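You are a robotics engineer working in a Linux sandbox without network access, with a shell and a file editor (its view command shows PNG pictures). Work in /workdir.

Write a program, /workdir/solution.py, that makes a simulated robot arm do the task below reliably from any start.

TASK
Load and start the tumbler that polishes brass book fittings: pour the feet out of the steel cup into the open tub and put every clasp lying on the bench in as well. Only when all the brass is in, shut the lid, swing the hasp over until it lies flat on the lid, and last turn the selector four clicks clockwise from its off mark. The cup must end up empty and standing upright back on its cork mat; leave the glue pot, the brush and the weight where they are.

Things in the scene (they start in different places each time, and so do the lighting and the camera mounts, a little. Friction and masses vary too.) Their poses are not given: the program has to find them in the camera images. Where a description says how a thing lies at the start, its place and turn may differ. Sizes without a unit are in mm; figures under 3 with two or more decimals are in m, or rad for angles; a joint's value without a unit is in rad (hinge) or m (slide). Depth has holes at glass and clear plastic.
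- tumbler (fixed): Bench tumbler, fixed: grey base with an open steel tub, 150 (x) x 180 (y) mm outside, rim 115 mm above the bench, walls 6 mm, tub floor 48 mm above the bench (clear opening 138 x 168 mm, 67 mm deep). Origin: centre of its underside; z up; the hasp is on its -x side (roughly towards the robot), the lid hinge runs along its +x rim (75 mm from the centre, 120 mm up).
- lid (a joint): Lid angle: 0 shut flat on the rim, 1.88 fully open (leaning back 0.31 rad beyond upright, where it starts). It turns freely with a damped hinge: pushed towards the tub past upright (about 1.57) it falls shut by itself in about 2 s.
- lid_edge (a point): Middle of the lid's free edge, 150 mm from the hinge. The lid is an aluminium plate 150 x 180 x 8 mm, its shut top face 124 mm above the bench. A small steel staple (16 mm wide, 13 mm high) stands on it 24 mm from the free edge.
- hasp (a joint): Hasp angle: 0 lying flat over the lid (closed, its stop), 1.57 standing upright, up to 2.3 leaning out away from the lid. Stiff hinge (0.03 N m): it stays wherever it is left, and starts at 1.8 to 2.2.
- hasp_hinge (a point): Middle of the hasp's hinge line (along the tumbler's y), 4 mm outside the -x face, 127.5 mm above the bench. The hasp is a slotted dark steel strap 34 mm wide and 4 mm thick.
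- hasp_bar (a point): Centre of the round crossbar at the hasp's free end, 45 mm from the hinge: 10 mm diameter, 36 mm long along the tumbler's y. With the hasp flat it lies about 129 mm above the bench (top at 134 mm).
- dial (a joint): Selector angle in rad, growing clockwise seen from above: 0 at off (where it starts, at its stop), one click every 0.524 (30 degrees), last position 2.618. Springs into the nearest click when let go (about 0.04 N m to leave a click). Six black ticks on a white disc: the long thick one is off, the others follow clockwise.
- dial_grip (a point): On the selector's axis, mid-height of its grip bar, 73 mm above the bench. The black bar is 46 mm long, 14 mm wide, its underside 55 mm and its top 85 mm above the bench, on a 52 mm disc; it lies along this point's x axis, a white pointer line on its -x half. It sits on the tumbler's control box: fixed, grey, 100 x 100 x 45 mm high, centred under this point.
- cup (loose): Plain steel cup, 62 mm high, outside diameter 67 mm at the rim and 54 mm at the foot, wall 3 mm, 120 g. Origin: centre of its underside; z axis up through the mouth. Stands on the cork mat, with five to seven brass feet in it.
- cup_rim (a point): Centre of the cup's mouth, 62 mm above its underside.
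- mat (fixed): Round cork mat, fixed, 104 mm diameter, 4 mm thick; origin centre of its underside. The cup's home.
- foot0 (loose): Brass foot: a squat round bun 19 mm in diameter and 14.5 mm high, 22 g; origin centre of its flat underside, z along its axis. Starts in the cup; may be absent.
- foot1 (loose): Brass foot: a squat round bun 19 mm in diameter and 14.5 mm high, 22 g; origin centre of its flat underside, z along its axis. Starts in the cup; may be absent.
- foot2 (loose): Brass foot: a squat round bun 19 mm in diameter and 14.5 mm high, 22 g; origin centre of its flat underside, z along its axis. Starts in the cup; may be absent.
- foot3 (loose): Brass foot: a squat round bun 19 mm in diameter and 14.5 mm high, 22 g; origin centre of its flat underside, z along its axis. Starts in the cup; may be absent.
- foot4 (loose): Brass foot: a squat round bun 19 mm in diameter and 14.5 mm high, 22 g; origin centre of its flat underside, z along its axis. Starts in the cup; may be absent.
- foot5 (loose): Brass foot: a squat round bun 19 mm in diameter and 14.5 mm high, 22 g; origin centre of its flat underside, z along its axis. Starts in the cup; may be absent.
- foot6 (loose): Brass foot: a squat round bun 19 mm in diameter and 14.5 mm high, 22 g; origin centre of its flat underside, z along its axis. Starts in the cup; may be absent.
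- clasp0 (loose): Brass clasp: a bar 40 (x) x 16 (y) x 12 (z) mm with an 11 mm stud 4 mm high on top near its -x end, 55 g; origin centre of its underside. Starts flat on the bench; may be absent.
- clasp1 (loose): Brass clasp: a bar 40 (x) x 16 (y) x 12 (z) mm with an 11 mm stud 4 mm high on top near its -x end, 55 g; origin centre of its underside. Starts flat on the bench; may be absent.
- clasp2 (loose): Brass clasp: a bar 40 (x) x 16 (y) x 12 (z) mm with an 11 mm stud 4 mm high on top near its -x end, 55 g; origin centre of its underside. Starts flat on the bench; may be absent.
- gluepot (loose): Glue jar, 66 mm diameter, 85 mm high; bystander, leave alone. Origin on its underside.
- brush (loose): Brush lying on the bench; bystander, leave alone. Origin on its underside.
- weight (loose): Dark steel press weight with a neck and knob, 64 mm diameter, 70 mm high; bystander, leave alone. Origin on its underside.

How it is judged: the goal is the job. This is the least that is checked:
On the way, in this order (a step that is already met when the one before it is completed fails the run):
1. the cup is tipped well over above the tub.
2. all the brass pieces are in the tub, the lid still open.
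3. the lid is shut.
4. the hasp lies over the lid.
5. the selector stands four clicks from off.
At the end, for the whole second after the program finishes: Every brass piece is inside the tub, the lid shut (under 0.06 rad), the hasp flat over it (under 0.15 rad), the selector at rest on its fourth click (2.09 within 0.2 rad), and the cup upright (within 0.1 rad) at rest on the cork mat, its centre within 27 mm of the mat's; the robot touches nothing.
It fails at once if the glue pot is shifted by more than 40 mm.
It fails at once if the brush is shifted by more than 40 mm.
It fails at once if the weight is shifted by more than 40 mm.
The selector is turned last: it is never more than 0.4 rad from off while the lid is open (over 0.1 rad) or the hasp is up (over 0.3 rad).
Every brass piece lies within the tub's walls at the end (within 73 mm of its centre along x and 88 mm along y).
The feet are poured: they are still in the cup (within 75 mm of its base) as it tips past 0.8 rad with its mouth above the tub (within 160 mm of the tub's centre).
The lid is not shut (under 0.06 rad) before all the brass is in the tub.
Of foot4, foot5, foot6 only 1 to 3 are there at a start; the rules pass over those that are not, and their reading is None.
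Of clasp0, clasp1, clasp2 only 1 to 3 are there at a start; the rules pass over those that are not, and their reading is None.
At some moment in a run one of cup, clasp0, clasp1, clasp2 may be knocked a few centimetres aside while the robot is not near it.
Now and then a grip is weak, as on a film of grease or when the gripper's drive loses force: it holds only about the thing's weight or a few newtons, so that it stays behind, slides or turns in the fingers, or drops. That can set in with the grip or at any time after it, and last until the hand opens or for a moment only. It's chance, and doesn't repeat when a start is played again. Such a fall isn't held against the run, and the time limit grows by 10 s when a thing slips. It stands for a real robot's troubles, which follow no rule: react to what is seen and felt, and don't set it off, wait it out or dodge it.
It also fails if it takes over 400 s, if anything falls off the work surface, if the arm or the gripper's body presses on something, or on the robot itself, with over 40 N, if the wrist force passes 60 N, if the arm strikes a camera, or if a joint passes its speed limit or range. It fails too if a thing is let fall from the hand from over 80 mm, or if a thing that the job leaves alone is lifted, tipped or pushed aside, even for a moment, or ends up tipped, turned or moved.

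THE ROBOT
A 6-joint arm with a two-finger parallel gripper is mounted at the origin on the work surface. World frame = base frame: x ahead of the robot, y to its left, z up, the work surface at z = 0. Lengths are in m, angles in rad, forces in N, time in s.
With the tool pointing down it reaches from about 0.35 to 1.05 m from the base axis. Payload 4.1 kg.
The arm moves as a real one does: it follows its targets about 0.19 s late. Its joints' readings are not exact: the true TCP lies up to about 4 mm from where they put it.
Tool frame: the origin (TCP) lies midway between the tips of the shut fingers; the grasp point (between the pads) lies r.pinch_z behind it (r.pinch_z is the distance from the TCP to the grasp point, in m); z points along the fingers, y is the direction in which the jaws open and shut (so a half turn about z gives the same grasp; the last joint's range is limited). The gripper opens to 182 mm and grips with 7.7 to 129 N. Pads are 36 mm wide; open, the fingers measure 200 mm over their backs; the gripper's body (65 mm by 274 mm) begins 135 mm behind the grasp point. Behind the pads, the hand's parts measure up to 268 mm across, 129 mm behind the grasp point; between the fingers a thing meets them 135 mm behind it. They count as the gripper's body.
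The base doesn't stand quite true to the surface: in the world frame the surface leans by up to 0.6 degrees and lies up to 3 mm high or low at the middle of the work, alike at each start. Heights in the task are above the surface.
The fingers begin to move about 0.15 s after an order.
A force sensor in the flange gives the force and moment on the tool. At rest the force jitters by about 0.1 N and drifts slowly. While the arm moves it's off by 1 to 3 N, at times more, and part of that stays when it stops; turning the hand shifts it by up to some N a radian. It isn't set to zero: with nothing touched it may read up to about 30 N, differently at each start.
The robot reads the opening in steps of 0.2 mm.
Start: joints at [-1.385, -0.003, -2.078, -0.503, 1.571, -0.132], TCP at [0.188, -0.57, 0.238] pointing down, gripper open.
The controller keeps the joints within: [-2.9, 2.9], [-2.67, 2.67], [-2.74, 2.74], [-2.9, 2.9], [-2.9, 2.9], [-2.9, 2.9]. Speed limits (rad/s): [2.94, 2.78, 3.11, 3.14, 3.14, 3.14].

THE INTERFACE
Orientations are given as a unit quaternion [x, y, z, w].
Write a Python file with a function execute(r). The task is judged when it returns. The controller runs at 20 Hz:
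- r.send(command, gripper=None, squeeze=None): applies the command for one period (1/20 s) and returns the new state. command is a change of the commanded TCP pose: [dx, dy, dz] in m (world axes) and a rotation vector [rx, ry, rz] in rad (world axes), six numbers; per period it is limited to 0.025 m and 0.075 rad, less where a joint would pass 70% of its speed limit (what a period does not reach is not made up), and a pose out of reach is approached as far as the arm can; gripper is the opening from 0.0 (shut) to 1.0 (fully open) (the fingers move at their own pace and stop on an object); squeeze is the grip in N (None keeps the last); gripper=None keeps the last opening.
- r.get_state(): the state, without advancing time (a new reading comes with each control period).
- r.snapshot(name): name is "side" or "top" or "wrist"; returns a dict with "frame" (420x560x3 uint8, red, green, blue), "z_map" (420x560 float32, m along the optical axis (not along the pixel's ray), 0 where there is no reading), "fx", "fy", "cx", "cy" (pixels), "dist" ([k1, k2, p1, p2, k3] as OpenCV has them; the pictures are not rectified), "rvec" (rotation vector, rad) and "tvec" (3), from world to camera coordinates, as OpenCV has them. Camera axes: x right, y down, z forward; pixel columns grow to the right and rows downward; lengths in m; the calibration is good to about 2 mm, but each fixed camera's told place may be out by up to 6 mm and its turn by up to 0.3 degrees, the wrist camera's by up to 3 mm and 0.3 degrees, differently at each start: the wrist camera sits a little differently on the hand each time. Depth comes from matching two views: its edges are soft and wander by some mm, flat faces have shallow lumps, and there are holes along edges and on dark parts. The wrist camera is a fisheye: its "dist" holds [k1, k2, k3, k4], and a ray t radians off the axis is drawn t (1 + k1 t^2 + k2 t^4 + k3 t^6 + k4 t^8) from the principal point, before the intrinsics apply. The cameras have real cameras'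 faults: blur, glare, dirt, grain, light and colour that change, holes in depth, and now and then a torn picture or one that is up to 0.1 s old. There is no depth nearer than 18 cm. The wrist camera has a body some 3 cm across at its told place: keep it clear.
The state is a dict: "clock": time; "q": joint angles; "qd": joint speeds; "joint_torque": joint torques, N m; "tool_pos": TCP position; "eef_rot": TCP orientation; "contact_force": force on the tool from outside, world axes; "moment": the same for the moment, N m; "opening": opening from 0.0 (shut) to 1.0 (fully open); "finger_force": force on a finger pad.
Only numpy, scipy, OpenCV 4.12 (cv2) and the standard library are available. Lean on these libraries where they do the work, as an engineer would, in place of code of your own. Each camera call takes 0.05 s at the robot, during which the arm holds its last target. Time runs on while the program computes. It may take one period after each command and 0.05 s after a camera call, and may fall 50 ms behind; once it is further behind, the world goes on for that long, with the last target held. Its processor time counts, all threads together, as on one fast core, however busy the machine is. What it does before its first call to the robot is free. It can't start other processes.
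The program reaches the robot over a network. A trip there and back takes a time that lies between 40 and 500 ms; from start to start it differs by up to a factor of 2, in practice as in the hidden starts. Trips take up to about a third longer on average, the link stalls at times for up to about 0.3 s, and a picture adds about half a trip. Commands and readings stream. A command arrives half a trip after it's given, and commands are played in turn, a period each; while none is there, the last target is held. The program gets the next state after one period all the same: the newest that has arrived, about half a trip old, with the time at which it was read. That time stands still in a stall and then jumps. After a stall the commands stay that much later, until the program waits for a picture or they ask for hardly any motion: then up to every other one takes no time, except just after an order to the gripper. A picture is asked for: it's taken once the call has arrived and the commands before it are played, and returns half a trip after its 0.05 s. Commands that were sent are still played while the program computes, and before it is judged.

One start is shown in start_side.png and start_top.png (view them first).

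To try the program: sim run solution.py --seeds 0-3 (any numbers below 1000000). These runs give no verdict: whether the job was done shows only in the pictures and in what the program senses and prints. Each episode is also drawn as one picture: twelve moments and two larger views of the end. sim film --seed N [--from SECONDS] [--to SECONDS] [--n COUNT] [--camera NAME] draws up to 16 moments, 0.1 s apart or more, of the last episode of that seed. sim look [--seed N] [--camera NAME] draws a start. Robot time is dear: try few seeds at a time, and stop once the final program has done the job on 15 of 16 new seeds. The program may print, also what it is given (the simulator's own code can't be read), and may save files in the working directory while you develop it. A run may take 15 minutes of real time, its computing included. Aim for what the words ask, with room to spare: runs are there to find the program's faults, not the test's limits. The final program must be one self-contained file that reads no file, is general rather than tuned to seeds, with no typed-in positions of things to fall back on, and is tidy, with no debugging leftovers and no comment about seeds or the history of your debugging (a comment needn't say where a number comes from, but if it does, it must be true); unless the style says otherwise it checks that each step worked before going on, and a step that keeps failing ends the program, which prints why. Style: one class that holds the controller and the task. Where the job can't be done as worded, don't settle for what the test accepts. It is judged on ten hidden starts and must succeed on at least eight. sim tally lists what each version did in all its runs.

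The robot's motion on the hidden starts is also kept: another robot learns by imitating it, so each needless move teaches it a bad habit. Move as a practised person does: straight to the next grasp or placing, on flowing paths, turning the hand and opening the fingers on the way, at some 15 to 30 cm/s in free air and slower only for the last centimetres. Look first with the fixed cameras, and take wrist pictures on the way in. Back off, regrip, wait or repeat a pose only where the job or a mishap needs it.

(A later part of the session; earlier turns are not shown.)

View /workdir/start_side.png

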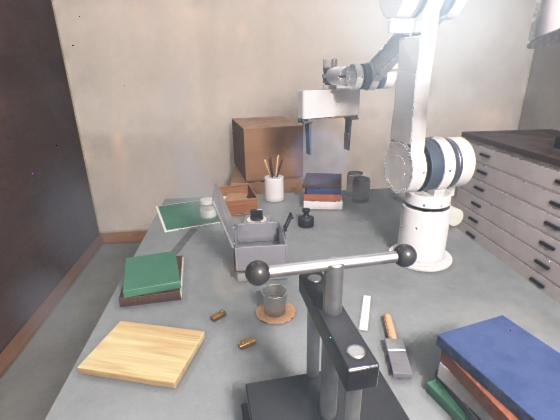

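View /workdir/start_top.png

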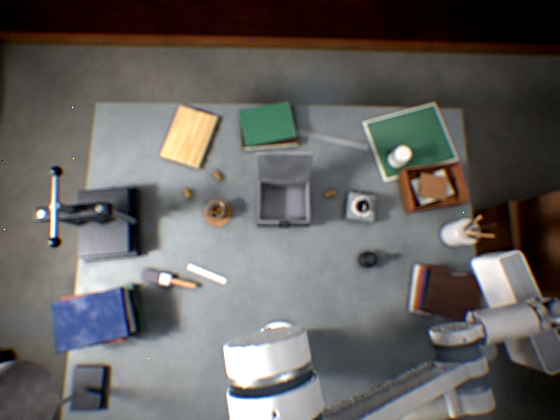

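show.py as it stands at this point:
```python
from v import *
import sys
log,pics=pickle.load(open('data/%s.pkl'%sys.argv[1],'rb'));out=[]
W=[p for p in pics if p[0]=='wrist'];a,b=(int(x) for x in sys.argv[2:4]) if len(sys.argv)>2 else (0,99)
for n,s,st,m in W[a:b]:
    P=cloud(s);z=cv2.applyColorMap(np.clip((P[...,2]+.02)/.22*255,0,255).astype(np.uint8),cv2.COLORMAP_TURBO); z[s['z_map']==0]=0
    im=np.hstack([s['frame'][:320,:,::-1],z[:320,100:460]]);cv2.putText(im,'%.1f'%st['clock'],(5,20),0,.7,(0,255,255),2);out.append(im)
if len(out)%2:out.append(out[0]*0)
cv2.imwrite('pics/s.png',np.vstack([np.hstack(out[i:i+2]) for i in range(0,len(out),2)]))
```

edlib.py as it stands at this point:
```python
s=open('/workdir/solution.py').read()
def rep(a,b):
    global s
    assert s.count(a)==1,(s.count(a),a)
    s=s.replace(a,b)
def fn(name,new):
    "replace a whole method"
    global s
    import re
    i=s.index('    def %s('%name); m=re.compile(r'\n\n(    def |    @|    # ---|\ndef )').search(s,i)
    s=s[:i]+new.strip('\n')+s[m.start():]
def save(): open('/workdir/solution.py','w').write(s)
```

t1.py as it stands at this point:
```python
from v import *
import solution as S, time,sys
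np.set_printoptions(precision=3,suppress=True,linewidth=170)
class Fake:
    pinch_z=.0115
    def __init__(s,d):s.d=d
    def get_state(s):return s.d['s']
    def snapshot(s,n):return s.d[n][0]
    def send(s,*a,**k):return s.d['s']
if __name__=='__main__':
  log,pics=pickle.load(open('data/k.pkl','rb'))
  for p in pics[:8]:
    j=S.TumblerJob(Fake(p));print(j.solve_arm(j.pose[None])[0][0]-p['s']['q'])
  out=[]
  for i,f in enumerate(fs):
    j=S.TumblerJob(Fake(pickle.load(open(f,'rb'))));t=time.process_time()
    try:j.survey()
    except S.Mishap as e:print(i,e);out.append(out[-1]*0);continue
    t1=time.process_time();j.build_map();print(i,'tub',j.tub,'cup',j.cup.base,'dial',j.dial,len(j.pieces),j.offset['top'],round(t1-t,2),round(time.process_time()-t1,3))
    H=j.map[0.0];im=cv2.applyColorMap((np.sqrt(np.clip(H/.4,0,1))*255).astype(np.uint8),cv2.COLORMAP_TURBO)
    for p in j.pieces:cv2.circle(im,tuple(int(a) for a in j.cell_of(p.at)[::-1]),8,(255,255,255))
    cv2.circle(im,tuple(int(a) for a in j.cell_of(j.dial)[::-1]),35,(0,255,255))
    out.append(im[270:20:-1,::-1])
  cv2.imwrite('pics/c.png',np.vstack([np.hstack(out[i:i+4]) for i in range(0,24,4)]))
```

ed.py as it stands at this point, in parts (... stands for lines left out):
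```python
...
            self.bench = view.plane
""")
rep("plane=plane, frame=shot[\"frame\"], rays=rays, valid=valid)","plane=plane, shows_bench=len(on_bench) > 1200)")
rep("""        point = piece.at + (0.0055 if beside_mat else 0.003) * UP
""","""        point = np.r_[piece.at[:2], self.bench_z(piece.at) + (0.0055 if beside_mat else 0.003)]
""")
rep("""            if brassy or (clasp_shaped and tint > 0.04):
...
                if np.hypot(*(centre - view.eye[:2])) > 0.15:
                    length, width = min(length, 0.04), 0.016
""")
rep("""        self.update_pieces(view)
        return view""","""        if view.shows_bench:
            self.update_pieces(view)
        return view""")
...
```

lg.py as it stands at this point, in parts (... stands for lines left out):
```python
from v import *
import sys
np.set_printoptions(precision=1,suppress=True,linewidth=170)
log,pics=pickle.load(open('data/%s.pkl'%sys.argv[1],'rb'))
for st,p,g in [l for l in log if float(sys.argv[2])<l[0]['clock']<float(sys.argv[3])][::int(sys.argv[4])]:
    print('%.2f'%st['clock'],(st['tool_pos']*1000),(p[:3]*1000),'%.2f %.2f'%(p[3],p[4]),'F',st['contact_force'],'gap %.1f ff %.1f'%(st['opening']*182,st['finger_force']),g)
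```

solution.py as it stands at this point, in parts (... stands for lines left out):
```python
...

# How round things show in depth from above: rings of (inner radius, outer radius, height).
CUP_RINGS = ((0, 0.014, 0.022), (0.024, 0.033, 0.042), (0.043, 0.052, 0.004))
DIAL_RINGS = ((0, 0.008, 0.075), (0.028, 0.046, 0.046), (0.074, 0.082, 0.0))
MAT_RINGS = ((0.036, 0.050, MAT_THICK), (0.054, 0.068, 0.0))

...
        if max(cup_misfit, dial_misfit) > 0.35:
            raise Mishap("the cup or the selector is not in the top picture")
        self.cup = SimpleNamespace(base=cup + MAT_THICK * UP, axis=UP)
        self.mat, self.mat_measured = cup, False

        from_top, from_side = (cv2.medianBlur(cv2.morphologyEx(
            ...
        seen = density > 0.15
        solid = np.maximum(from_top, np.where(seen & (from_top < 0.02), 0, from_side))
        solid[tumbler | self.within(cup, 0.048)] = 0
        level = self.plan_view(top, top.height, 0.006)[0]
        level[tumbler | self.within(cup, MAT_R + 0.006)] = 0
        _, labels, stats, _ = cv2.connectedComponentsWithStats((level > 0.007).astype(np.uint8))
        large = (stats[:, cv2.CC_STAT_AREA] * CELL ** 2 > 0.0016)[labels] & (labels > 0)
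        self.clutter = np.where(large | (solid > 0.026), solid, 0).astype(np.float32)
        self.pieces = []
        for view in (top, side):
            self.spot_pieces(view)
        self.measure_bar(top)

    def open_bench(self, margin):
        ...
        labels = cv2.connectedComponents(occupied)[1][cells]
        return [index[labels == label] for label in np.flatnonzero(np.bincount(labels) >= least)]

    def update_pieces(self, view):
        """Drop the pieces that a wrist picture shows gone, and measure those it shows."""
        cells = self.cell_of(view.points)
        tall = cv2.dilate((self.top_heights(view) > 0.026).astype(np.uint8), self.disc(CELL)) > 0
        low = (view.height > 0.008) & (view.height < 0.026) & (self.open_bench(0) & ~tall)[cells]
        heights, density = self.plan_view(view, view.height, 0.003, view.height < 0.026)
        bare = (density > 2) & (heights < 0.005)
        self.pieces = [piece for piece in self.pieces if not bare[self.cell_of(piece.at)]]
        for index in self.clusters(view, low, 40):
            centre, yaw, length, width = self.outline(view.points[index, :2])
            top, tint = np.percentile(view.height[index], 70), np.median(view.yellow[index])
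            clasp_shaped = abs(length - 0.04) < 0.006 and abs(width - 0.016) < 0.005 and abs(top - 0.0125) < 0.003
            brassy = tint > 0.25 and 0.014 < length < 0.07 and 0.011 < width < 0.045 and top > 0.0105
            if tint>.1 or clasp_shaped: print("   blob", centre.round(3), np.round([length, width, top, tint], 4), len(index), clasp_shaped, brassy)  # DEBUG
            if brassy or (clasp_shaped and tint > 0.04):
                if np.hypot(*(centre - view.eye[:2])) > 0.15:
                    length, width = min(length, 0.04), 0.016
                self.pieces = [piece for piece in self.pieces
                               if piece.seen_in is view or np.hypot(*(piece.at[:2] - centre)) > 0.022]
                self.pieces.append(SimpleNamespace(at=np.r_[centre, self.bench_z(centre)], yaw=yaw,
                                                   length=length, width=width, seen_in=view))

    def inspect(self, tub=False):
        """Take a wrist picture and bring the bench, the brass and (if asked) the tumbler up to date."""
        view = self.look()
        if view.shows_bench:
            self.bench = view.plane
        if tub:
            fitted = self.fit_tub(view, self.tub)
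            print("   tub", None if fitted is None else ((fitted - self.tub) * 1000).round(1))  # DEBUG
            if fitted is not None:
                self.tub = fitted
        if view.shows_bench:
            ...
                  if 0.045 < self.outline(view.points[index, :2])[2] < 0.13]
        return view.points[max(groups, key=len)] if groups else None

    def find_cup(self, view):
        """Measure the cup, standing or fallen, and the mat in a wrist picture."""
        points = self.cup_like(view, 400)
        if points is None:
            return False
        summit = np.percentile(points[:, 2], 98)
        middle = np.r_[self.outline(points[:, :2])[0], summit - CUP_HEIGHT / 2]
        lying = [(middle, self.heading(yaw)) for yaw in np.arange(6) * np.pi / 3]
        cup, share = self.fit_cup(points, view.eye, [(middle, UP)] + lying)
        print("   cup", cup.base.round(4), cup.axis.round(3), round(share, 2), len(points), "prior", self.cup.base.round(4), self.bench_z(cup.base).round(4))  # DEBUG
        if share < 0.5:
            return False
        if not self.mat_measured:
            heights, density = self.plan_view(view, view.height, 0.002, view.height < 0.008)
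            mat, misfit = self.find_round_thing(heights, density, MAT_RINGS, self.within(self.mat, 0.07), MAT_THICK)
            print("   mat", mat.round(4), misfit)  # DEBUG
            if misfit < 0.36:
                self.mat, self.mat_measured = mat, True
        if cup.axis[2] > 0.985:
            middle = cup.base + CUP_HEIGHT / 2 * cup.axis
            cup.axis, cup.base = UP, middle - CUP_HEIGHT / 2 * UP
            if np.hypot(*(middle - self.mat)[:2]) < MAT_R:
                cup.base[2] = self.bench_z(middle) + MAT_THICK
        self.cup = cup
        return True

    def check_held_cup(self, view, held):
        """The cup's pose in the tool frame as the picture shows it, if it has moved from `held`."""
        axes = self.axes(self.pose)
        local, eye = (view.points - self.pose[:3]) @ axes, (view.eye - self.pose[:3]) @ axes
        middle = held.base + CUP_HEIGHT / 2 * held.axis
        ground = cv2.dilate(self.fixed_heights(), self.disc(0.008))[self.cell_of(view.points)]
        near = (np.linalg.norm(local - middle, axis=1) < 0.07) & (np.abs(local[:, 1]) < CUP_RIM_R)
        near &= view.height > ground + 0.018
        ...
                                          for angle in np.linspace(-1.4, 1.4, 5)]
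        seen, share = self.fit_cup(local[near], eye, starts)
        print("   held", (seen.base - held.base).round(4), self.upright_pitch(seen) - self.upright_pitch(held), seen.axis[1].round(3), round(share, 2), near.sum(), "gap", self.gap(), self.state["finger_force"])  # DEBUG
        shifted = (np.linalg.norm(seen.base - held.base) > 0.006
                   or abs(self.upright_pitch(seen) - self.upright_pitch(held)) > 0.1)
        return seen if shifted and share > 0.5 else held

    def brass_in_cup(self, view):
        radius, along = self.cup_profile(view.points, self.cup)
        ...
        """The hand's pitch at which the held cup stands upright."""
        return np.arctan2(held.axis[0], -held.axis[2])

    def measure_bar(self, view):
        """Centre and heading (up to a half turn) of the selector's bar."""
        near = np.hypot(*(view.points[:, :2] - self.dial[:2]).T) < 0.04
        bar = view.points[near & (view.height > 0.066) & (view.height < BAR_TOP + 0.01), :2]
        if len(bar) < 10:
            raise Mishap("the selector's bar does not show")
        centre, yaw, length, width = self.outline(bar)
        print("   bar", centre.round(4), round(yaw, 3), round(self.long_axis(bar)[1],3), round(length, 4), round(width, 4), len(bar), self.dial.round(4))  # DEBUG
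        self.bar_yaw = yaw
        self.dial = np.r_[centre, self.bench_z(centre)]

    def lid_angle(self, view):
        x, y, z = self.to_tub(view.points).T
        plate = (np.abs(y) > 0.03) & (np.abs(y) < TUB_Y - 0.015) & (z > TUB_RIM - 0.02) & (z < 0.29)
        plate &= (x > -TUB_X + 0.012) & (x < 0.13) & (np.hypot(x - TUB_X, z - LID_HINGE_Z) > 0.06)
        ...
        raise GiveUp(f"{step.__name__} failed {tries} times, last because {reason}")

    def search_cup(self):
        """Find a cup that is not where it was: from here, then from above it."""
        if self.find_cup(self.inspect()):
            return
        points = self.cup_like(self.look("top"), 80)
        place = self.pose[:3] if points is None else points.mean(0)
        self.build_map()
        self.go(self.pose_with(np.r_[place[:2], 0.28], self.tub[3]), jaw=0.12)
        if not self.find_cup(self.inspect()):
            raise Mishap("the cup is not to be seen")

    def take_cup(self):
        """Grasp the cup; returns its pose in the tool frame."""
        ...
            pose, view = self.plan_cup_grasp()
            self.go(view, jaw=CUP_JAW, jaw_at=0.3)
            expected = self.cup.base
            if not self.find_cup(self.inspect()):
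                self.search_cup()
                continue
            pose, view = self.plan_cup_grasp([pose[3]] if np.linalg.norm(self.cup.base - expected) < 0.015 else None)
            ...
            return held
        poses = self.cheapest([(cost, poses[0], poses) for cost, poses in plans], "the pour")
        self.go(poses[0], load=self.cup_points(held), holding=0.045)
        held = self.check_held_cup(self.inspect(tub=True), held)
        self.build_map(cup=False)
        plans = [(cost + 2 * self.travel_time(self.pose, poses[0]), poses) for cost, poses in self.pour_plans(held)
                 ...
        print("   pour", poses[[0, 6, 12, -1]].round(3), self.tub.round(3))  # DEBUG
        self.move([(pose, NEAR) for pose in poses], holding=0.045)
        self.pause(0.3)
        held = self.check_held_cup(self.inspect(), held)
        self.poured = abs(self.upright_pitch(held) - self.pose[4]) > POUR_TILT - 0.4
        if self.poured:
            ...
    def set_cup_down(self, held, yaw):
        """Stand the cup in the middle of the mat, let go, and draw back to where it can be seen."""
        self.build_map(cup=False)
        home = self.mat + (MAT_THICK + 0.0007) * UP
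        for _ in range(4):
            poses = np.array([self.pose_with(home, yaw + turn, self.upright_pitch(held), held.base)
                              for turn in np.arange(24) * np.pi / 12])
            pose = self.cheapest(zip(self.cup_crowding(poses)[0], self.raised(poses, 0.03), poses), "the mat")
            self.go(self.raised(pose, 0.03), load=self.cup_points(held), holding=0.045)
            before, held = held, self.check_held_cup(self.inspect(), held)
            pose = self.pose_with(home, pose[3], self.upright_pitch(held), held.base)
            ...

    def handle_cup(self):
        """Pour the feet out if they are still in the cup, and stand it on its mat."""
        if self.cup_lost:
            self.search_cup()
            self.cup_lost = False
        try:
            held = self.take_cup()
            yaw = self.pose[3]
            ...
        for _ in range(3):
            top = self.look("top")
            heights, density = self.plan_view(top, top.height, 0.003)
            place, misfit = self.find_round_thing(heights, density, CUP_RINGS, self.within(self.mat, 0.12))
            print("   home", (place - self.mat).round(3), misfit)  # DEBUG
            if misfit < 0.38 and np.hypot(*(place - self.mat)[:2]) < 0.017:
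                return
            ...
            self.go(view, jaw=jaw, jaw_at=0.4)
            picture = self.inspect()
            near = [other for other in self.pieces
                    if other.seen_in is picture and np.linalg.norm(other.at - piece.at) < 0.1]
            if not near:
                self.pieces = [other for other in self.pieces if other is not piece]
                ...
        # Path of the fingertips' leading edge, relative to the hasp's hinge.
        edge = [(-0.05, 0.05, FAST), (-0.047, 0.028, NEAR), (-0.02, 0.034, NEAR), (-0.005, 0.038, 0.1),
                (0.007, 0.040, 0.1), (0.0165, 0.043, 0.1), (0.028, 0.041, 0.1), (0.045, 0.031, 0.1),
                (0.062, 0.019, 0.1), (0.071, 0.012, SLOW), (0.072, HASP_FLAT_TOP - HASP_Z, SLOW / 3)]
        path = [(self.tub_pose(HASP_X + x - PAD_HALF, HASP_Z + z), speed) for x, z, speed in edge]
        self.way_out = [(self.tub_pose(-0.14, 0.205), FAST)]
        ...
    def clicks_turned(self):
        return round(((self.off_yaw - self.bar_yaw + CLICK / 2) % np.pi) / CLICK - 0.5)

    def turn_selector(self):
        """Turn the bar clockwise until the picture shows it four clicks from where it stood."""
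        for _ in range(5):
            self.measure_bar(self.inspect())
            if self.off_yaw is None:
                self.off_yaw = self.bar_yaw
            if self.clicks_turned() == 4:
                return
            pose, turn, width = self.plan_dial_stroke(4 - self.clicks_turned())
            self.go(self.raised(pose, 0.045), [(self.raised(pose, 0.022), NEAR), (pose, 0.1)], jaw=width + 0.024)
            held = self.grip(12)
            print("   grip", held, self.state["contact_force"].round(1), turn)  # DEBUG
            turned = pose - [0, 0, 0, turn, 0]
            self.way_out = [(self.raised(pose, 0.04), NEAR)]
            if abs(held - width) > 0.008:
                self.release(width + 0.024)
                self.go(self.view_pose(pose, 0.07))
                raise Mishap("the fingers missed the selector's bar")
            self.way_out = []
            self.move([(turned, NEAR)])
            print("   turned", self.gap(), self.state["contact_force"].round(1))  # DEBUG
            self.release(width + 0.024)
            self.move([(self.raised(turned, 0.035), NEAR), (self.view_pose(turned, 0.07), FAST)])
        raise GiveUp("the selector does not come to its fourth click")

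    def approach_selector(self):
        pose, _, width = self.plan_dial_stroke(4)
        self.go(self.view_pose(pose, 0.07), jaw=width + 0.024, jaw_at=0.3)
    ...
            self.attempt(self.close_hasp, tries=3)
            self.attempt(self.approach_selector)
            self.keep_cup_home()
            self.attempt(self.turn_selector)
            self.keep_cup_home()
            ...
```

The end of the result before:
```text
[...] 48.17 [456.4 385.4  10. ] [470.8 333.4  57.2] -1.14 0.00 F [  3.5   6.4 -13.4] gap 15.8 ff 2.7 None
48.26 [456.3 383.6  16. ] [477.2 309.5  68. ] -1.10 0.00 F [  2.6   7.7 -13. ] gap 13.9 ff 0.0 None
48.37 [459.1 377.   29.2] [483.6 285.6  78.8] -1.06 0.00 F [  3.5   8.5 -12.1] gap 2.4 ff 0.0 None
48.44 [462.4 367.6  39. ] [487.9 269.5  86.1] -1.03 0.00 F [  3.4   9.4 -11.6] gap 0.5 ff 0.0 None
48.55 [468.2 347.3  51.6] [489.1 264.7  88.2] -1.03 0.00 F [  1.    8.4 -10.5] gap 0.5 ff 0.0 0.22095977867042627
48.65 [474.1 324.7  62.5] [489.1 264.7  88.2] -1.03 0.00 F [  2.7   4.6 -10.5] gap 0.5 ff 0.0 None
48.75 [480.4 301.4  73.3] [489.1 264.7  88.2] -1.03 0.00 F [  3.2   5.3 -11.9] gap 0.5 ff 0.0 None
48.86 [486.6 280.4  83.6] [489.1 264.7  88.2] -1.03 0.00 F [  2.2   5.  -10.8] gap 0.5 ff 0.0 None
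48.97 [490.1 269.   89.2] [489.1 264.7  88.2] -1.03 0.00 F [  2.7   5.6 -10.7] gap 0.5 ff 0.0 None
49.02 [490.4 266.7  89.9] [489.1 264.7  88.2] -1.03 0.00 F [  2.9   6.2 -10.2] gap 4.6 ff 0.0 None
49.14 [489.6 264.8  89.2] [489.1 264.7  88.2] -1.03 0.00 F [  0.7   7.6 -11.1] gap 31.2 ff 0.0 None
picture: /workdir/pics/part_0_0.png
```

View /workdir/pics/part_0_0.png

```bash
cd /workdir; python3 show.py r_599_-49 11 17
```

View /workdir/pics/s.png

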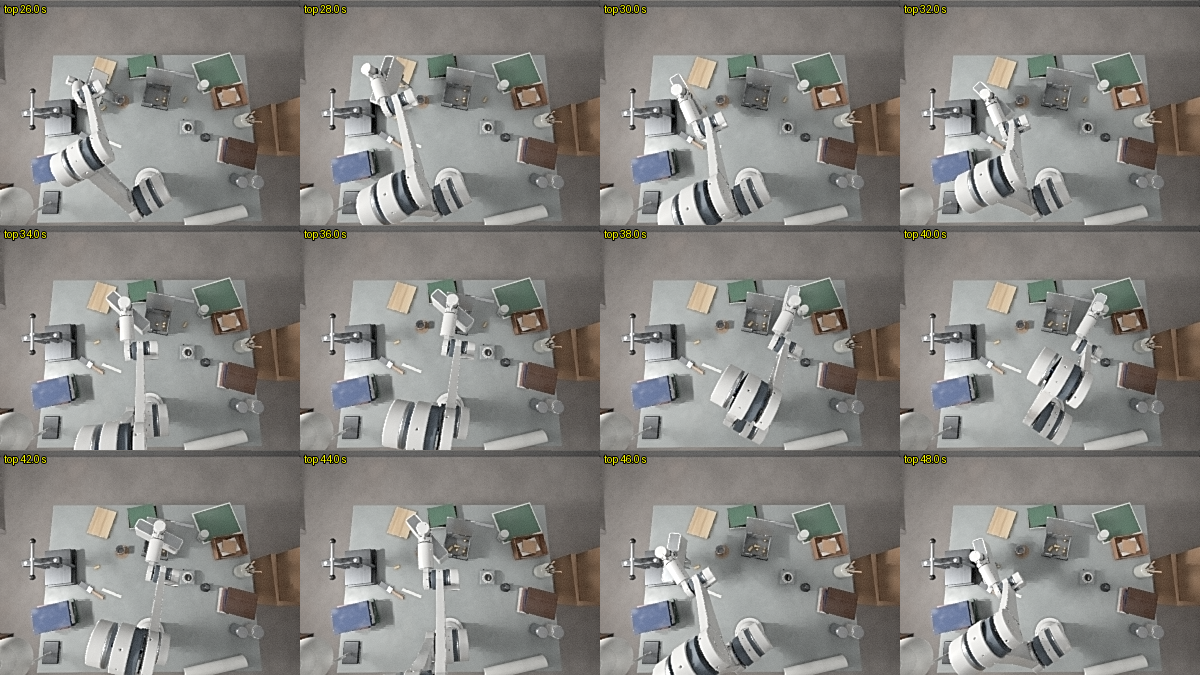

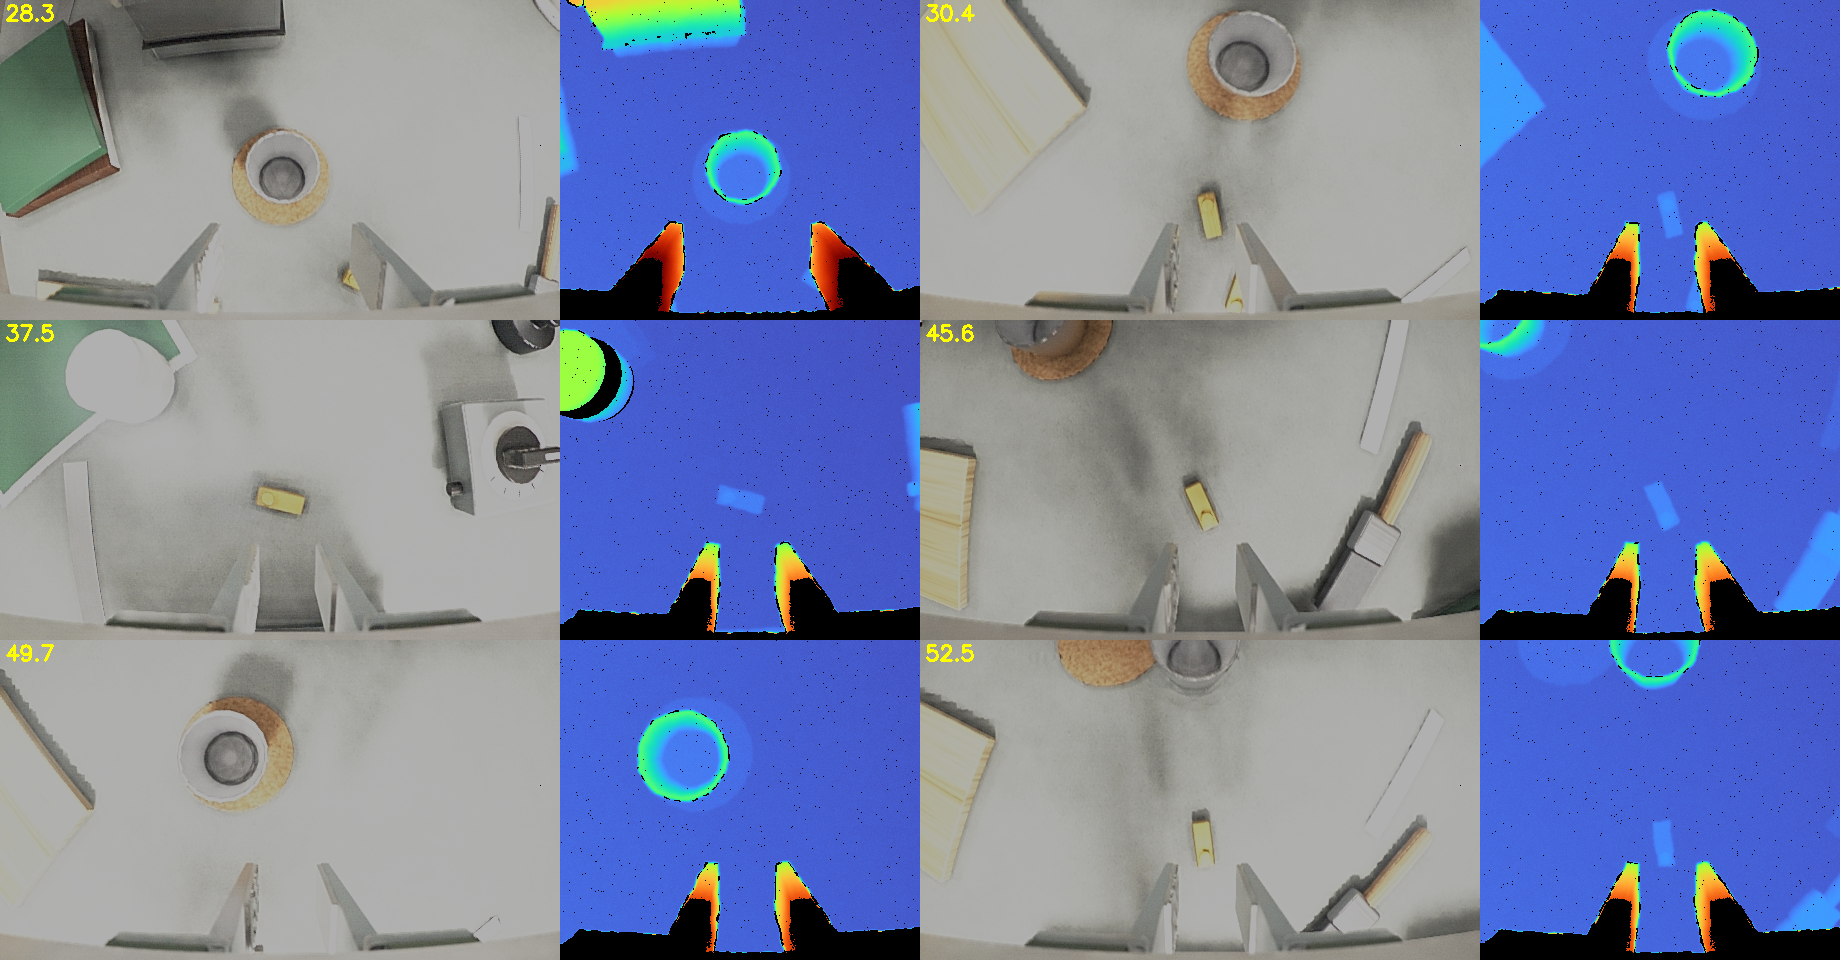

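```bash
cd /workdir; cat > ed.py <<'E'
from edlib import *
fn('update_pieces','''
    def update_pieces(self, view):
        """Drop the pieces that a wrist picture shows gone, and measure those it shows.

        The end of the brush's handle looks much like a clasp, so a piece must have a
        clasp's exact size, or be as low as brass and show bare bench beyond both ends.
        """
        cells = self.cell_of(view.points)
        tall = cv2.dilate((self.top_heights(view) > 0.026).astype(np.uint8), self.disc(CELL)) > 0
        heights, density = self.plan_view(view, view.height, 0.003, view.height < 0.026)
        bare, free = (density > 1.5) & (heights < 0.006), self.open_bench(0)
        self.pieces = [piece for piece in self.pieces if not bare[self.cell_of(piece.at)]]
        for index in self.clusters(view, (view.height > 0.008) & ~tall[cells], 40):
            centre, yaw, length, width = self.outline(view.points[index, :2])
            top, tint = np.percentile(view.height[index], 70), np.median(view.yellow[index])
            beyond = (length / 2 + np.linspace(0.004, 0.024, 6))[:, None] * self.heading(yaw)[:2]
            whole = all(bare[self.cell_of(centre + sign * beyond)].any() for sign in (1, -1))
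            clasp = abs(length - 0.04) < 0.004 and abs(width - 0.016) < 0.003 and abs(top - 0.0125) < 0.0015
            brass = whole and tint > 0.15 and 0.014 < length < 0.062 and 0.011 < width < 0.045 and 0.0105 < top < 0.0168
            if (tint>.1 or clasp) and length<.07 and width>.01: print("   blob", centre.round(3), np.round([length, width, top, tint], 4), len(index), clasp, brass, free[self.cell_of(centre)])  # DEBUG
            if not ((clasp and tint > 0.03) or brass) or not free[self.cell_of(centre)]:
                continue
            others = [piece for piece in self.pieces
                      if piece.seen_in is view or np.hypot(*(piece.at[:2] - centre)) > 0.022]
            if not clasp and np.hypot(*(centre - view.eye[:2])) > 0.2:
                if len(others) < len(self.pieces):
                    continue
                length, width = min(length, 0.04), 0.016
            self.pieces = others + [SimpleNamespace(at=np.r_[centre, self.bench_z(centre)], yaw=yaw,
                                                    length=length, width=width, seen_in=view)]
''')
fn('inspect','''
    def inspect(self, tub=False, holding=False):
        """Take a wrist picture and bring the bench, the loose things and (if asked) the tumbler up to date."""
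        view = self.look()
        if tub:
            fitted = self.fit_tub(view, self.tub)
            print("   tub", None if fitted is None else ((fitted - self.tub) * 1000).round(1))  # DEBUG
            if fitted is not None:
                self.tub = fitted
        if view.shows_bench and not holding:
            self.bench = view.plane
            points = self.cup_like(view, 400)
            if points is not None and (self.cup_profile(points, self.cup)[0] > CUP_RIM_R + 0.014).mean() > 0.25:
                self.find_cup(view)
            if self.lid_open:
                self.update_pieces(view)
        return view
''')
fn('fit_cup','''
    def fit_cup(self, points, eye, starts, upright=False):
        """Fit the cup's shell from each (middle, axis); return the best and its share of the points."""
        points = points[::len(points) // 350 + 1].astype(float)

        def cup_of(x):
            axis = UP if upright else x[3:] / np.linalg.norm(x[3:])
            return SimpleNamespace(base=x[:3] - CUP_HEIGHT / 2 * axis, axis=axis)

        def misfits(x):
            """Distance of each point from the shell, and of the highest ones from the rim."""
            cup = cup_of(x)
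            radius, along = self.cup_profile(points, cup)
            outward = points - cup.base - along[:, None] * cup.axis
            inner_face = (outward * (eye - points)).sum(1) < 0
            on_wall = along.clip(0, CUP_HEIGHT)
            wall = CUP_FOOT_R + (CUP_RIM_R - CUP_FOOT_R) * on_wall / CUP_HEIGHT - CUP_WALL * inner_face
            floor = CUP_WALL * ((eye - cup.base) @ cup.axis > 0)
            shell = np.minimum(np.hypot(radius - wall, along - on_wall),
                               np.hypot((radius - CUP_FOOT_R).clip(0), along - floor))
            return shell, np.sort(along)[-len(points) // 25:-2].mean() - CUP_HEIGHT + 0.003

        def residuals(x):
            shell, rim = misfits(x)
            softened = 0.003 * np.sqrt(np.log1p((shell / 0.003) ** 2))
            return np.r_[softened, 4 * rim, 0.05 * (x[3:] @ x[3:] - 1)]

        fits = []
        for middle, axis in starts:
            fits.append(least_squares(residuals, np.r_[middle, axis], x_scale=[1, 1, 1, 30, 30, 30],
                                      method="lm", max_nfev=150, ftol=1e-3))
            if (misfits(fits[-1].x)[0] < 0.003).mean() > 0.7:
                break
        best = min(fits, key=lambda fit: fit.cost).x
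        return cup_of(best), (misfits(best)[0] < 0.003).mean()
''')
fn('find_cup','''
    def find_cup(self, view):
        """Measure the cup, standing or fallen, and the mat in a wrist picture."""
        points = self.cup_like(view, 400)
        if points is None:
            return False
        summit = np.percentile(points[:, 2], 98)
        middle = np.r_[self.outline(points[points[:, 2] > summit - 0.015, :2])[0], summit - CUP_HEIGHT / 2]
        cup, share = self.fit_cup(points, view.eye, [(middle, UP)], upright=True)
        standing = share
        if share < 0.7:
            axes = [UP] + [self.heading(yaw) for yaw in np.arange(6) * np.pi / 3]
            tilted, tilted_share = self.fit_cup(points, view.eye, [(middle, axis) for axis in axes])
            if tilted_share > share + 0.12:
                cup, share = tilted, tilted_share
        print("   cup", cup.base.round(4), cup.axis.round(3), round(standing,2), round(share, 2), len(points), "prior", self.cup.base.round(4), self.bench_z(cup.base).round(4))  # DEBUG
        if share < 0.5:
            return False
        if not self.mat_measured:
            heights, density = self.plan_view(view, view.height, 0.002, view.height < 0.008)
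            mat, misfit = self.find_round_thing(heights, density, MAT_RINGS, self.within(self.mat, 0.1), MAT_THICK)
            print("   mat", mat.round(4), misfit)  # DEBUG
            if misfit < 0.33:
                self.mat, self.mat_measured = mat, True
            if np.hypot(*(cup.base - self.cup.base)[:2]) < 0.018:
                self.top_bias = (self.cup.base - cup.base) * [1, 1, 0]
        if cup.axis[2] > 0.98 and cup.base[2] < self.bench_z(cup.base) + 0.012:
            on_mat = np.hypot(*(cup.base - self.mat)[:2]) < MAT_R + 0.01
            cup.axis, cup.base[2] = UP, self.bench_z(cup.base) + MAT_THICK * on_mat
        self.cup = cup
        return True
''')
rep("self.mat, self.mat_measured = cup, False","self.mat, self.mat_measured, self.top_bias = cup, False, np.zeros(3)")
rep("""        shifted = (np.linalg.norm(seen.base - held.base) > 0.006
                   or abs(self.upright_pitch(seen) - self.upright_pitch(held)) > 0.1)
        return seen if shifted and share > 0.5 else held
""","""        shift, turn = seen.base - held.base, self.upright_pitch(seen) - self.upright_pitch(held)
        moved = abs(shift @ held.axis) > 0.006 or np.linalg.norm(shift) > 0.011 or abs(turn) > 0.09
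        return seen if moved and share > 0.5 else held
""")
rep("self.check_held_cup(self.inspect(tub=True), held)","self.check_held_cup(self.inspect(tub=True, holding=True), held)")
s=__import__('edlib').s.replace("self.check_held_cup(self.inspect(), held)","self.check_held_cup(self.look(), held)");__import__('edlib').s=s
fn('measure_bar','''
    def measure_bar(self, view):
        """Centre and heading (up to a half turn) of the selector's bar."""
        radius = np.hypot(*(view.points[:, :2] - self.dial[:2]).T)
        bar = view.points[(radius < 0.04) & (view.height > 0.068) & (view.height < BAR_TOP + 0.01)]
        if len(bar) < 10:
            raise Mishap("the selector's bar does not show")
        if len(bar) > 200:
            bar = bar[bar[:, 2] > np.percentile(bar[:, 2], 80) - 0.005]
        centre, self.bar_yaw, length, width = self.outline(bar[:, :2])
        box=view.points[(radius<.085)&(abs(view.height-.044)<.004)];print("   bar", centre.round(4), round(self.bar_yaw, 3), np.round([length, width], 4), len(bar), bar.mean(0).round(4), np.hstack(self.outline(box[:,:2])).round(4))  # DEBUG
        self.dial = np.r_[centre, self.bench_z(centre)]
''')
rep("""            if not self.find_cup(self.inspect()):
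                self.search_cup()
                continue
""","""            if not self.find_cup(self.inspect()):
                self.search_cup()
""")
rep("""        if self.find_cup(self.inspect()):
            return
        points = self.cup_like""","""        points = self.cup_like""")
rep('"""Find a cup that is not where it was: from here, then from above it."""','"""Find a cup that is not where it was in the top picture, and measure it from above."""')
rep("""        self.go(self.pose_with(np.r_[place[:2], 0.28], self.tub[3]), jaw=0.12)""","""        view = self.pose_with(np.r_[place[:2], 0.22], self.tub[3], 0.0, (0.03, 0, 0))
        lift = self.lift_needed(view[None], self.finger_points(CUP_JAW)).clip(0)[0]
        self.go(self.raised(view, lift), jaw=CUP_JAW)""")
rep("""        if self.cup_lost:
            self.search_cup()
            self.cup_lost = False
""","""        if self.cup_lost and not self.find_cup(self.inspect()):
            self.search_cup()
        self.cup_lost = False
""")
rep("home = self.mat + (MAT_THICK + 0.0007) * UP","home = np.r_[self.mat[:2], self.bench_z(self.mat) + MAT_THICK + 0.001]")
rep("(0.0055 if beside_mat else 0.003)","(0.005 if beside_mat else 0.0022)")
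rep("piece.at) < 0.1]","piece.at) < 0.15]")
rep("HASP_FLAT_TOP - HASP_Z, SLOW / 3","HASP_FLAT_TOP - HASP_Z - 0.002, SLOW / 3")
fn('turn_selector','''
    def turn_selector(self):
        """Turn the bar clockwise until the picture shows it four clicks from where it stood.

        The fingers fork the bar with some play instead of clamping it, so that being
        a little off its axis puts no side load on the shaft.
        """
        play = 0.007
        for _ in range(5):
            self.measure_bar(self.inspect())
            if self.off_yaw is None:
                self.off_yaw = self.bar_yaw
            if self.clicks_turned() == 4:
                return
            pose, turn, width = self.plan_dial_stroke(4 - self.clicks_turned())
            turned = pose - [0, 0, 0, turn + np.sign(turn) * play / (3 * PAD_HALF), 0]
            self.go(self.raised(pose, 0.045), [(self.raised(pose, 0.022), NEAR), (pose, 0.1)], jaw=width + 0.024)
            f0 = self.state["contact_force"]  # DEBUG
            try:
                self.move([(turned, NEAR)], jaw=width + play)
                print("   turned", self.gap(), (self.state["contact_force"] - f0).round(1), turn, width)  # DEBUG
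            finally:
                self.move([(self.raised(self.pose, 0.035), NEAR), (self.view_pose(self.pose, 0.07), FAST)],
                          jaw=width + 0.024)
        raise GiveUp("the selector does not come to its fourth click")
''')
rep("""            place, misfit = self.find_round_thing(heights, density, CUP_RINGS, self.within(self.mat, 0.12))
""","""            place, misfit = self.find_round_thing(heights, density, EMPTY_CUP_RINGS, self.within(self.mat, 0.15))
            place -= self.top_bias
""")
rep("DIAL_RINGS = (","EMPTY_CUP_RINGS = ((0, 0.014, 0.009), *CUP_RINGS[1:])\nDIAL_RINGS = (")
rep("""        level = self.plan_view(top, top.height, 0.006)[0]
        level[tumbler | self.within(cup, MAT_R + 0.006)] = 0
        _, labels, stats, _ = cv2.connectedComponentsWithStats((level > 0.007).astype(np.uint8))
        large = (stats[:, cv2.CC_STAT_AREA] * CELL ** 2 > 0.0016)[labels] & (labels > 0)
""","""        level = self.plan_view(top, top.height, 0.005)[0]
        level[~seen | tumbler | self.within(cup, MAT_R + 0.006)] = 0
        _, labels, stats, _ = cv2.connectedComponentsWithStats((level > 0.007).astype(np.uint8))
        large = (stats[:, cv2.CC_STAT_AREA] * CELL ** 2 > 0.0016)[labels] & (labels > 0)
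""")
save()
E
python3 ed.py
cat > rp.py <<'E'
from t1 import *
log,pics=pickle.load(open('data/%s.pkl'%sys.argv[1],'rb'))
class F2:
    pinch_z=.0115
    def __init__(s):s.i=0;s.st=pics[0][2]
    def get_state(s):return s.st
    def send(s,*a,**k):return s.st
    def snapshot(s,n):p=pics[s.i];s.i+=1;s.st=p[2];return p[1]
f=F2();j=S.TumblerJob(f);j.survey();j.pause=lambda t:0
for i,(n,s,st,m) in enumerate(pics):
    if n!='wrist':continue
    f.i=i;f.st=j.state=st;j.pose=m['pose'];j.tub=m['tub'];j.lid_open=m['lid_open'];print('t=%.1f'%st['clock'],j.pose);t=time.process_time()
    if st['finger_force']>1 and j.gap()>.05:
        b=j.pose[4] if 'held' not in dir() else 0
        if not b==0: held=S.SimpleNamespace(axis=np.array([np.sin(b),0,-np.cos(b)]));held.base=np.array([0,0,-.0115])-.031*held.axis
        j.check_held_cup(j.look(),held)
    else:
        v=j.inspect()
        if np.hypot(*(j.pose[:2]-j.cup.base[:2]))<.15:j.find_cup(v)
        if np.hypot(*(j.pose[:2]-j.dial[:2]))<.15 and not j.lid_open:j.measure_bar(v)
    print('      cpu %.2f'%(time.process_time()-t),len(j.pieces))
E
export OMP_NUM_THREADS=1; python3 rp.py r_599_-49 | cut -c1-190; python3 rp.py r_522_-102;python3 lg.py r_599_-49 12.5 17 3
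```

```text
   bar [ 0.38 -0.27] 0.026 [0.043 0.021] 58 [ 0.379 -0.267  0.075] [ 0.381 -0.267  3.05   0.1    0.096]
t=5.8 [ 0.593  0.256  0.127 -1.833  0.75 ]
   blob [0.558 0.208] [0.025 0.016 0.022 0.632] 197 False False False
   cup [0.569 0.205 0.01 ] [0. 0. 1.] 0.72 0.72 4209 prior [0.58  0.208 0.003] 0.0032
   mat [0.576 0.208 0.003] 0.19960797
      cpu 0.08 3
t=6.5 [ 0.593  0.256  0.127 -1.833  0.75 ]
   blob [0.561 0.21 ] [0.025 0.012 0.022 0.599] 143 False False False
   cup [0.569 0.205 0.009] [0. 0. 1.] 0.73 0.73 4201 prior [0.569 0.205 0.007] 0.0031
      cpu 0.05 3
t=7.9 [ 0.582  0.254  0.132 -1.833  0.75 ]
   blob [0.259 0.345] [0.052 0.018 0.015 0.309] 173 False False False
   blob [0.56  0.209] [0.025 0.013 0.022 0.625] 137 False False False
   cup [0.569 0.205 0.01 ] [0. 0. 1.] 0.7 0.7 4121 prior [0.569 0.205 0.007] 0.0032
      cpu 0.05 3
t=8.6 [ 0.582  0.254  0.132 -1.833  0.75 ]
   blob [0.557 0.206] [0.024 0.014 0.022 0.629] 132 False False False
   cup [0.569 0.205 0.01 ] [0. 0. 1.] 0.72 0.72 4097 prior [0.569 0.205 0.007] 0.0033
      cpu 0.05 3
t=10.0 [ 0.582  0.254  0.132 -1.833  0.75 ]
   blob [0.254 0.341] [0.05  0.013 0.016 0.246] 192 False False False
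   blob [0.558 0.208] [0.025 0.013 0.022 0.633] 164 False False False
   cup [0.569 0.205 0.01 ] [0. 0. 1.] 0.72 0.72 4102 prior [0.569 0.205 0.007] 0.0033
      cpu 0.05 3
t=10.7 [ 0.582  0.254  0.132 -1.833  0.75 ]
   blob [0.252 0.339] [0.042 0.01  0.016 0.255] 192 False False False
   blob [0.558 0.207] [0.026 0.013 0.022 0.619] 137 False False False
   cup [0.569 0.205 0.01 ] [0. 0. 1.] 0.7 0.7 4158 prior [0.569 0.205 0.007] 0.0032
      cpu 0.05 3
t=11.5 [ 0.582  0.254  0.132 -1.833  0.75 ]
   blob [0.252 0.34 ] [0.043 0.011 0.015 0.256] 189 False False False
   blob [0.559 0.208] [0.029 0.014 0.022 0.615] 135 False False False
   cup [0.569 0.205 0.009] [0. 0. 1.] 0.72 0.72 4088 prior [0.569 0.205 0.007] 0.0033
      cpu 0.05 3
t=12.9 [ 0.582  0.253  0.132 -1.833  0.75 ]
   blob [0.558 0.208] [0.025 0.013 0.022 0.613] 152 False False False
   cup [0.569 0.205 0.01 ] [0. 0. 1.] 0.71 0.71 4162 prior [0.569 0.205 0.007] 0.0032
      cpu 0.05 3
t=17.1 [ 0.613  0.026  0.152 -1.849  0.75 ]
   held [ 0.007  0.001 -0.009] 0.17459926406670512 0.01 0.77 8886 gap 0.06045884936319719 59.41256319865474
      cpu 0.03 3
t=21.1 [ 0.593 -0.032  0.156 -1.839 -1.275]
   held [ 0.004  0.001 -0.002] 0.16109764336516896 0.012 0.96 8591 gap 0.06021506368028108 59.60938293970685
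      cpu 0.02 3
t=24.7 [ 0.576  0.201  0.051 -1.833  0.925]
   held [ 0.006 -0.002  0.003] 0.1801175811753155 0.005 0.96 8948 gap 0.06021506368028108 59.67152362703928
      cpu 0.03 3
t=28.3 [ 0.594  0.275  0.128 -1.833  0.3  ]
   cup [0.577 0.213 0.01 ] [0. 0. 1.] 0.83 0.83 2610 prior [0.569 0.205 0.007] 0.0041
      cpu 0.05 3
t=30.4 [ 0.515  0.355  0.083 -0.908  0.   ]
   blob [0.459 0.401] [0.034 0.018 0.012 0.221] 122 False False True
   blob [0.523 0.339] [0.041 0.015 0.012 0.411] 713 True True True
      cpu 0.04 3
t=37.5 [ 0.597 -0.23   0.076 -1.801  0.   ]
   cup [ 0.585 -0.223  0.082] [0. 0. 1.] 0.59 0.59 478 prior [0.577 0.213 0.008] 0.003
   blob [ 0.589 -0.264] [0.04  0.016 0.012 0.397] 805 True True True
   cup [ 0.585 -0.223  0.082] [0. 0. 1.] 0.59 0.59 478 prior [ 0.585 -0.223  0.082] 0.003
      cpu 0.16 3
t=45.6 [ 0.462  0.426  0.082 -1.659  0.   ]
   cup [0.575 0.212 0.01 ] [0. 0. 1.] 0.89 0.89 1998 prior [ 0.585 -0.223  0.082] 0.0047
   blob [0.457 0.386] [0.04  0.016 0.012 0.42 ] 833 True True True
      cpu 0.05 2
t=49.7 [ 0.489  0.265  0.088 -1.025  0.   ]
   cup [0.576 0.212 0.011] [0. 0. 1.] 0.87 0.87 4023 prior [0.575 0.212 0.009] 0.005
      cpu 0.05 2
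t=52.5 [ 0.452  0.408  0.084 -1.383  0.   ]
   cup [0.494 0.225 0.006] [0. 0. 1.] 0.86 0.86 1443 prior [0.576 0.212 0.009] 0.0042
   blob [0.456 0.384] [0.04  0.015 0.012 0.244] 732 True True True
      cpu 0.05 2
t=61.2 [ 0.222  0.318  0.084  0.762 -0.2  ]
      cpu 0.04 2
t=65.4 [ 0.57  -0.042  0.291 -0.189  0.   ]
      cpu 0.04 0
t=69.2 [ 0.476 -0.025  0.229 -0.188  0.   ]
      cpu 0.04 0
t=69.8 [ 0.476 -0.025  0.229 -0.188  0.   ]
      cpu 0.04 0
t=73.8 [ 0.53  -0.036  0.21  -0.188  0.   ]
      cpu 0.02 0
t=79.3 [0.493 0.227 0.151 0.262 0.   ]
   cup [0.493 0.223 0.006] [0. 0. 1.] 0.89 0.89 2362 prior [0.494 0.225 0.004] 0.0051
      cpu 0.03 0
t=82.9 [0.576 0.208 0.057 0.262 0.   ]
   held [ 0.017 -0.     0.011] -0.7726081055742307 0.01 0.96 8484 gap 0.06411563460693895 60.005091900584375
      cpu 0.03 0
t=85.9 [0.542 0.199 0.143 0.262 0.   ]
   cup [0.579 0.208 0.011] [0. 0. 1.] 0.84 0.84 2710 prior [0.493 0.223 0.005] 0.0052
   cup [0.579 0.208 0.011] [0. 0. 1.] 0.84 0.84 2710 prior [0.579 0.208 0.009] 0.0052
      cpu 0.04 0
t=89.4 [ 0.38  -0.27   0.2   -0.188  0.   ]
   bar [ 0.376 -0.268] 3.13 [0.046 0.012] 492 [ 0.377 -0.268  0.086] [ 0.377 -0.257  1.537  0.121  0.099]
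      cpu 0.02 0
t=94.9 [ 0.374 -0.267  0.068 -1.686  0.   ]
   bar [ 0.383 -0.255] 0.45 [0.055 0.054] 576 [ 0.374 -0.269  0.086] [ 0.381 -0.259  1.505  0.118  0.105]
      cpu 0.02 0
t=99.5 [ 0.382 -0.256  0.068 -1.585  0.   ]
   bar [ 0.376 -0.262] 2.184 [0.049 0.029] 532 [ 0.381 -0.266  0.086] [ 0.383 -0.255  1.526  0.124  0.11 ]
      cpu 0.02 0
t=101.2 [ 0.382 -0.256  0.068 -1.585  0.   ]
   bar [ 0.377 -0.267] 1.571 [0.046 0.014] 1202 [ 0.377 -0.269  0.086] [ 0.385 -0.258  1.532  0.117  0.117]
      cpu 0.02 0
   bar [ 0.292 -0.336] 2.647 [0.048 0.022] 72 [ 0.292 -0.334  0.079] [ 0.293 -0.334  2.615  0.097  0.094]
t=5.7 [ 0.478  0.328  0.147 -1.047 -0.578]
   blob [0.459 0.347] [0.023 0.012 0.023 0.521] 104 False False False
   blob [0.494 0.185] [0.03  0.018 0.013 0.625] 487 False False True
   cup [0.469 0.34  0.011] [0. 0. 1.] 0.9 0.9 4738 prior [0.464 0.352 0.007] 0.0047
   mat [0.46  0.34  0.005] 0.17889443
      cpu 0.08 1
t=11.2 [ 0.469 -0.154  0.152 -2.208 -1.05 ]
   held [-0.006 -0.     0.003] 0.007373264542272606 0.007 0.95 8311 gap 0.06192156346069389 59.62480446059402
      cpu 0.03 1
t=14.8 [ 0.51  -0.098  0.152 -2.208  1.159]
   held [-0.    -0.003  0.001] 0.024715987720318022 0.011 0.95 8389 gap 0.061677777777777776 59.55174585063162
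      cpu 0.02 1
t=18.6 [ 0.453  0.347  0.065 -1.047 -1.025]
   held [ 0.    -0.    -0.002] 0.00405811261969502 -0.001 0.94 8603 gap 0.061677777777777776 59.67363217079594
      cpu 0.02 1
t=22.2 [ 0.442  0.37   0.145 -1.047  0.   ]
   blob [0.492 0.181] [0.041 0.015 0.012 0.613] 510 True True True
   cup [0.459 0.341 0.01 ] [0. 0. 1.] 0.86 0.86 2762 prior [0.469 0.34  0.009] 0.0035
      cpu 0.05 1
t=23.9 [ 0.498  0.206  0.08  -1.827  0.   ]
   blob [0.494 0.179] [0.04  0.016 0.012 0.619] 801 True True True
      cpu 0.05 1
t=31.4 [ 0.232  0.325  0.083 -1.336  0.2  ]
   blob [0.247 0.32 ] [0.063 0.021 0.019 0.362] 1217 False False False
      cpu 0.04 0
13.15 [580.3 253.2 131.9] [581.5 253.  132.1] -1.83 0.75 F [  6.9   3.9 -15.1] gap 90.0 ff 0.0 None
13.32 [581.3 252.3 132. ] [581.  251.  128.2] -1.83 0.75 F [  6.4   2.1 -15.3] gap 90.0 ff 0.0 None
13.47 [581.4 252.2 132. ] [578.4 240.3 107.5] -1.83 0.75 F [  5.6   2.6 -15.3] gap 90.0 ff 0.0 None
13.59 [581.7 252.3 131.7] [574.8 226.1  79.6] -1.83 0.75 F [  6.5   2.8 -14.8] gap 90.0 ff 0.0 None
13.77 [581.1 248.9 124.3] [572.1 215.7  58.8] -1.83 0.75 F [  5.9   4.1 -13.8] gap 90.0 ff 0.0 None
13.93 [579.2 237.4 104. ] [569.8 207.2  42.6] -1.83 0.75 F [  5.8   2.1 -14.1] gap 90.0 ff 0.0 None
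14.07 [574.6 224.2  78.5] [568.1 200.9  33.3] -1.83 0.75 F [  6.9   3.4 -14.4] gap 90.0 ff 0.0 None
14.22 [571.7 214.4  59.4] [567.4 198.2  30.2] -1.83 0.75 F [  6.2   4.  -15.1] gap 90.0 ff 0.0 None
14.38 [570.2 206.8  45.4] [567.3 197.9  29.8] -1.83 0.75 F [  6.6   2.1 -14.5] gap 90.0 ff 0.0 0.0
14.48 [568.5 202.   37.3] [567.3 197.9  29.8] -1.83 0.75 F [  6.2   3.1 -14.9] gap 90.0 ff 0.0 None
14.68 [567.5 198.   31.6] [567.3 197.9  29.8] -1.83 0.75 F [  6.8   3.5 -15.9] gap 90.0 ff 0.0 None
14.80 [567.8 197.8  31.2] [567.3 197.9  29.8] -1.83 0.75 F [  6.5   3.2 -15.4] gap 88.3 ff 0.0 None
14.97 [567.8 197.6  31.1] [567.3 197.9  29.8] -1.83 0.75 F [  4.5   4.5 -10.3] gap 63.1 ff 59.0 None
15.12 [567.9 197.6  31. ] [567.3 197.9  30. ] -1.83 0.75 F [  5.7  -2.8 -10. ] gap 60.7 ff 60.7 None
15.27 [567.5 197.4  30.6] [567.3 197.9  34.9] -1.83 0.75 F [  7.    3.7 -14.3] gap 60.5 ff 59.3 None
15.40 [567.5 197.4  30.6] [568.  195.3  51.5] -1.83 0.75 F [  6.9   3.6 -14.3] gap 60.5 ff 59.3 None
15.56 [567.5 197.4  30.6] [572.3 179.4  75.4] -1.83 0.75 F [  6.8   3.4 -14.2] gap 60.5 ff 59.3 None
15.72 [565.4 196.2  34. ] [579.7 151.7 101.8] -1.84 0.75 F [  6.9   4.3 -19.8] gap 60.5 ff 59.4 None
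15.87 [565.4 191.3  51. ] [587.5 122.3 128.5] -1.84 0.75 F [  6.2   5.7 -20.4] gap 60.5 ff 59.4 None
16.01 [573.7 178.4  76.4] [595.6  91.9 152.6] -1.84 0.75 F [  5.1   4.6 -17.2] gap 60.5 ff 59.4 None
16.15 [582.7 155.8 102.3] [604.7  57.8 162.9] -1.85 0.75 F [  7.6   3.8 -19.5] gap 60.5 ff 59.4 None
16.32 [591.2 121.6 132.9] [611.4  32.7 157.5] -1.85 0.75 F [  6.9   3.3 -17.7] gap 60.5 ff 59.4 None
16.40 [595.2 106.3 145.1] [613.   26.6 152.5] -1.85 0.75 F [  4.7   2.4 -16.9] gap 60.5 ff 59.4 None
16.61 [604.3  60.3 163.6] [613.   26.5 152.2] -1.85 0.75 F [  6.7   2.6 -17.1] gap 60.5 ff 59.4 None
```

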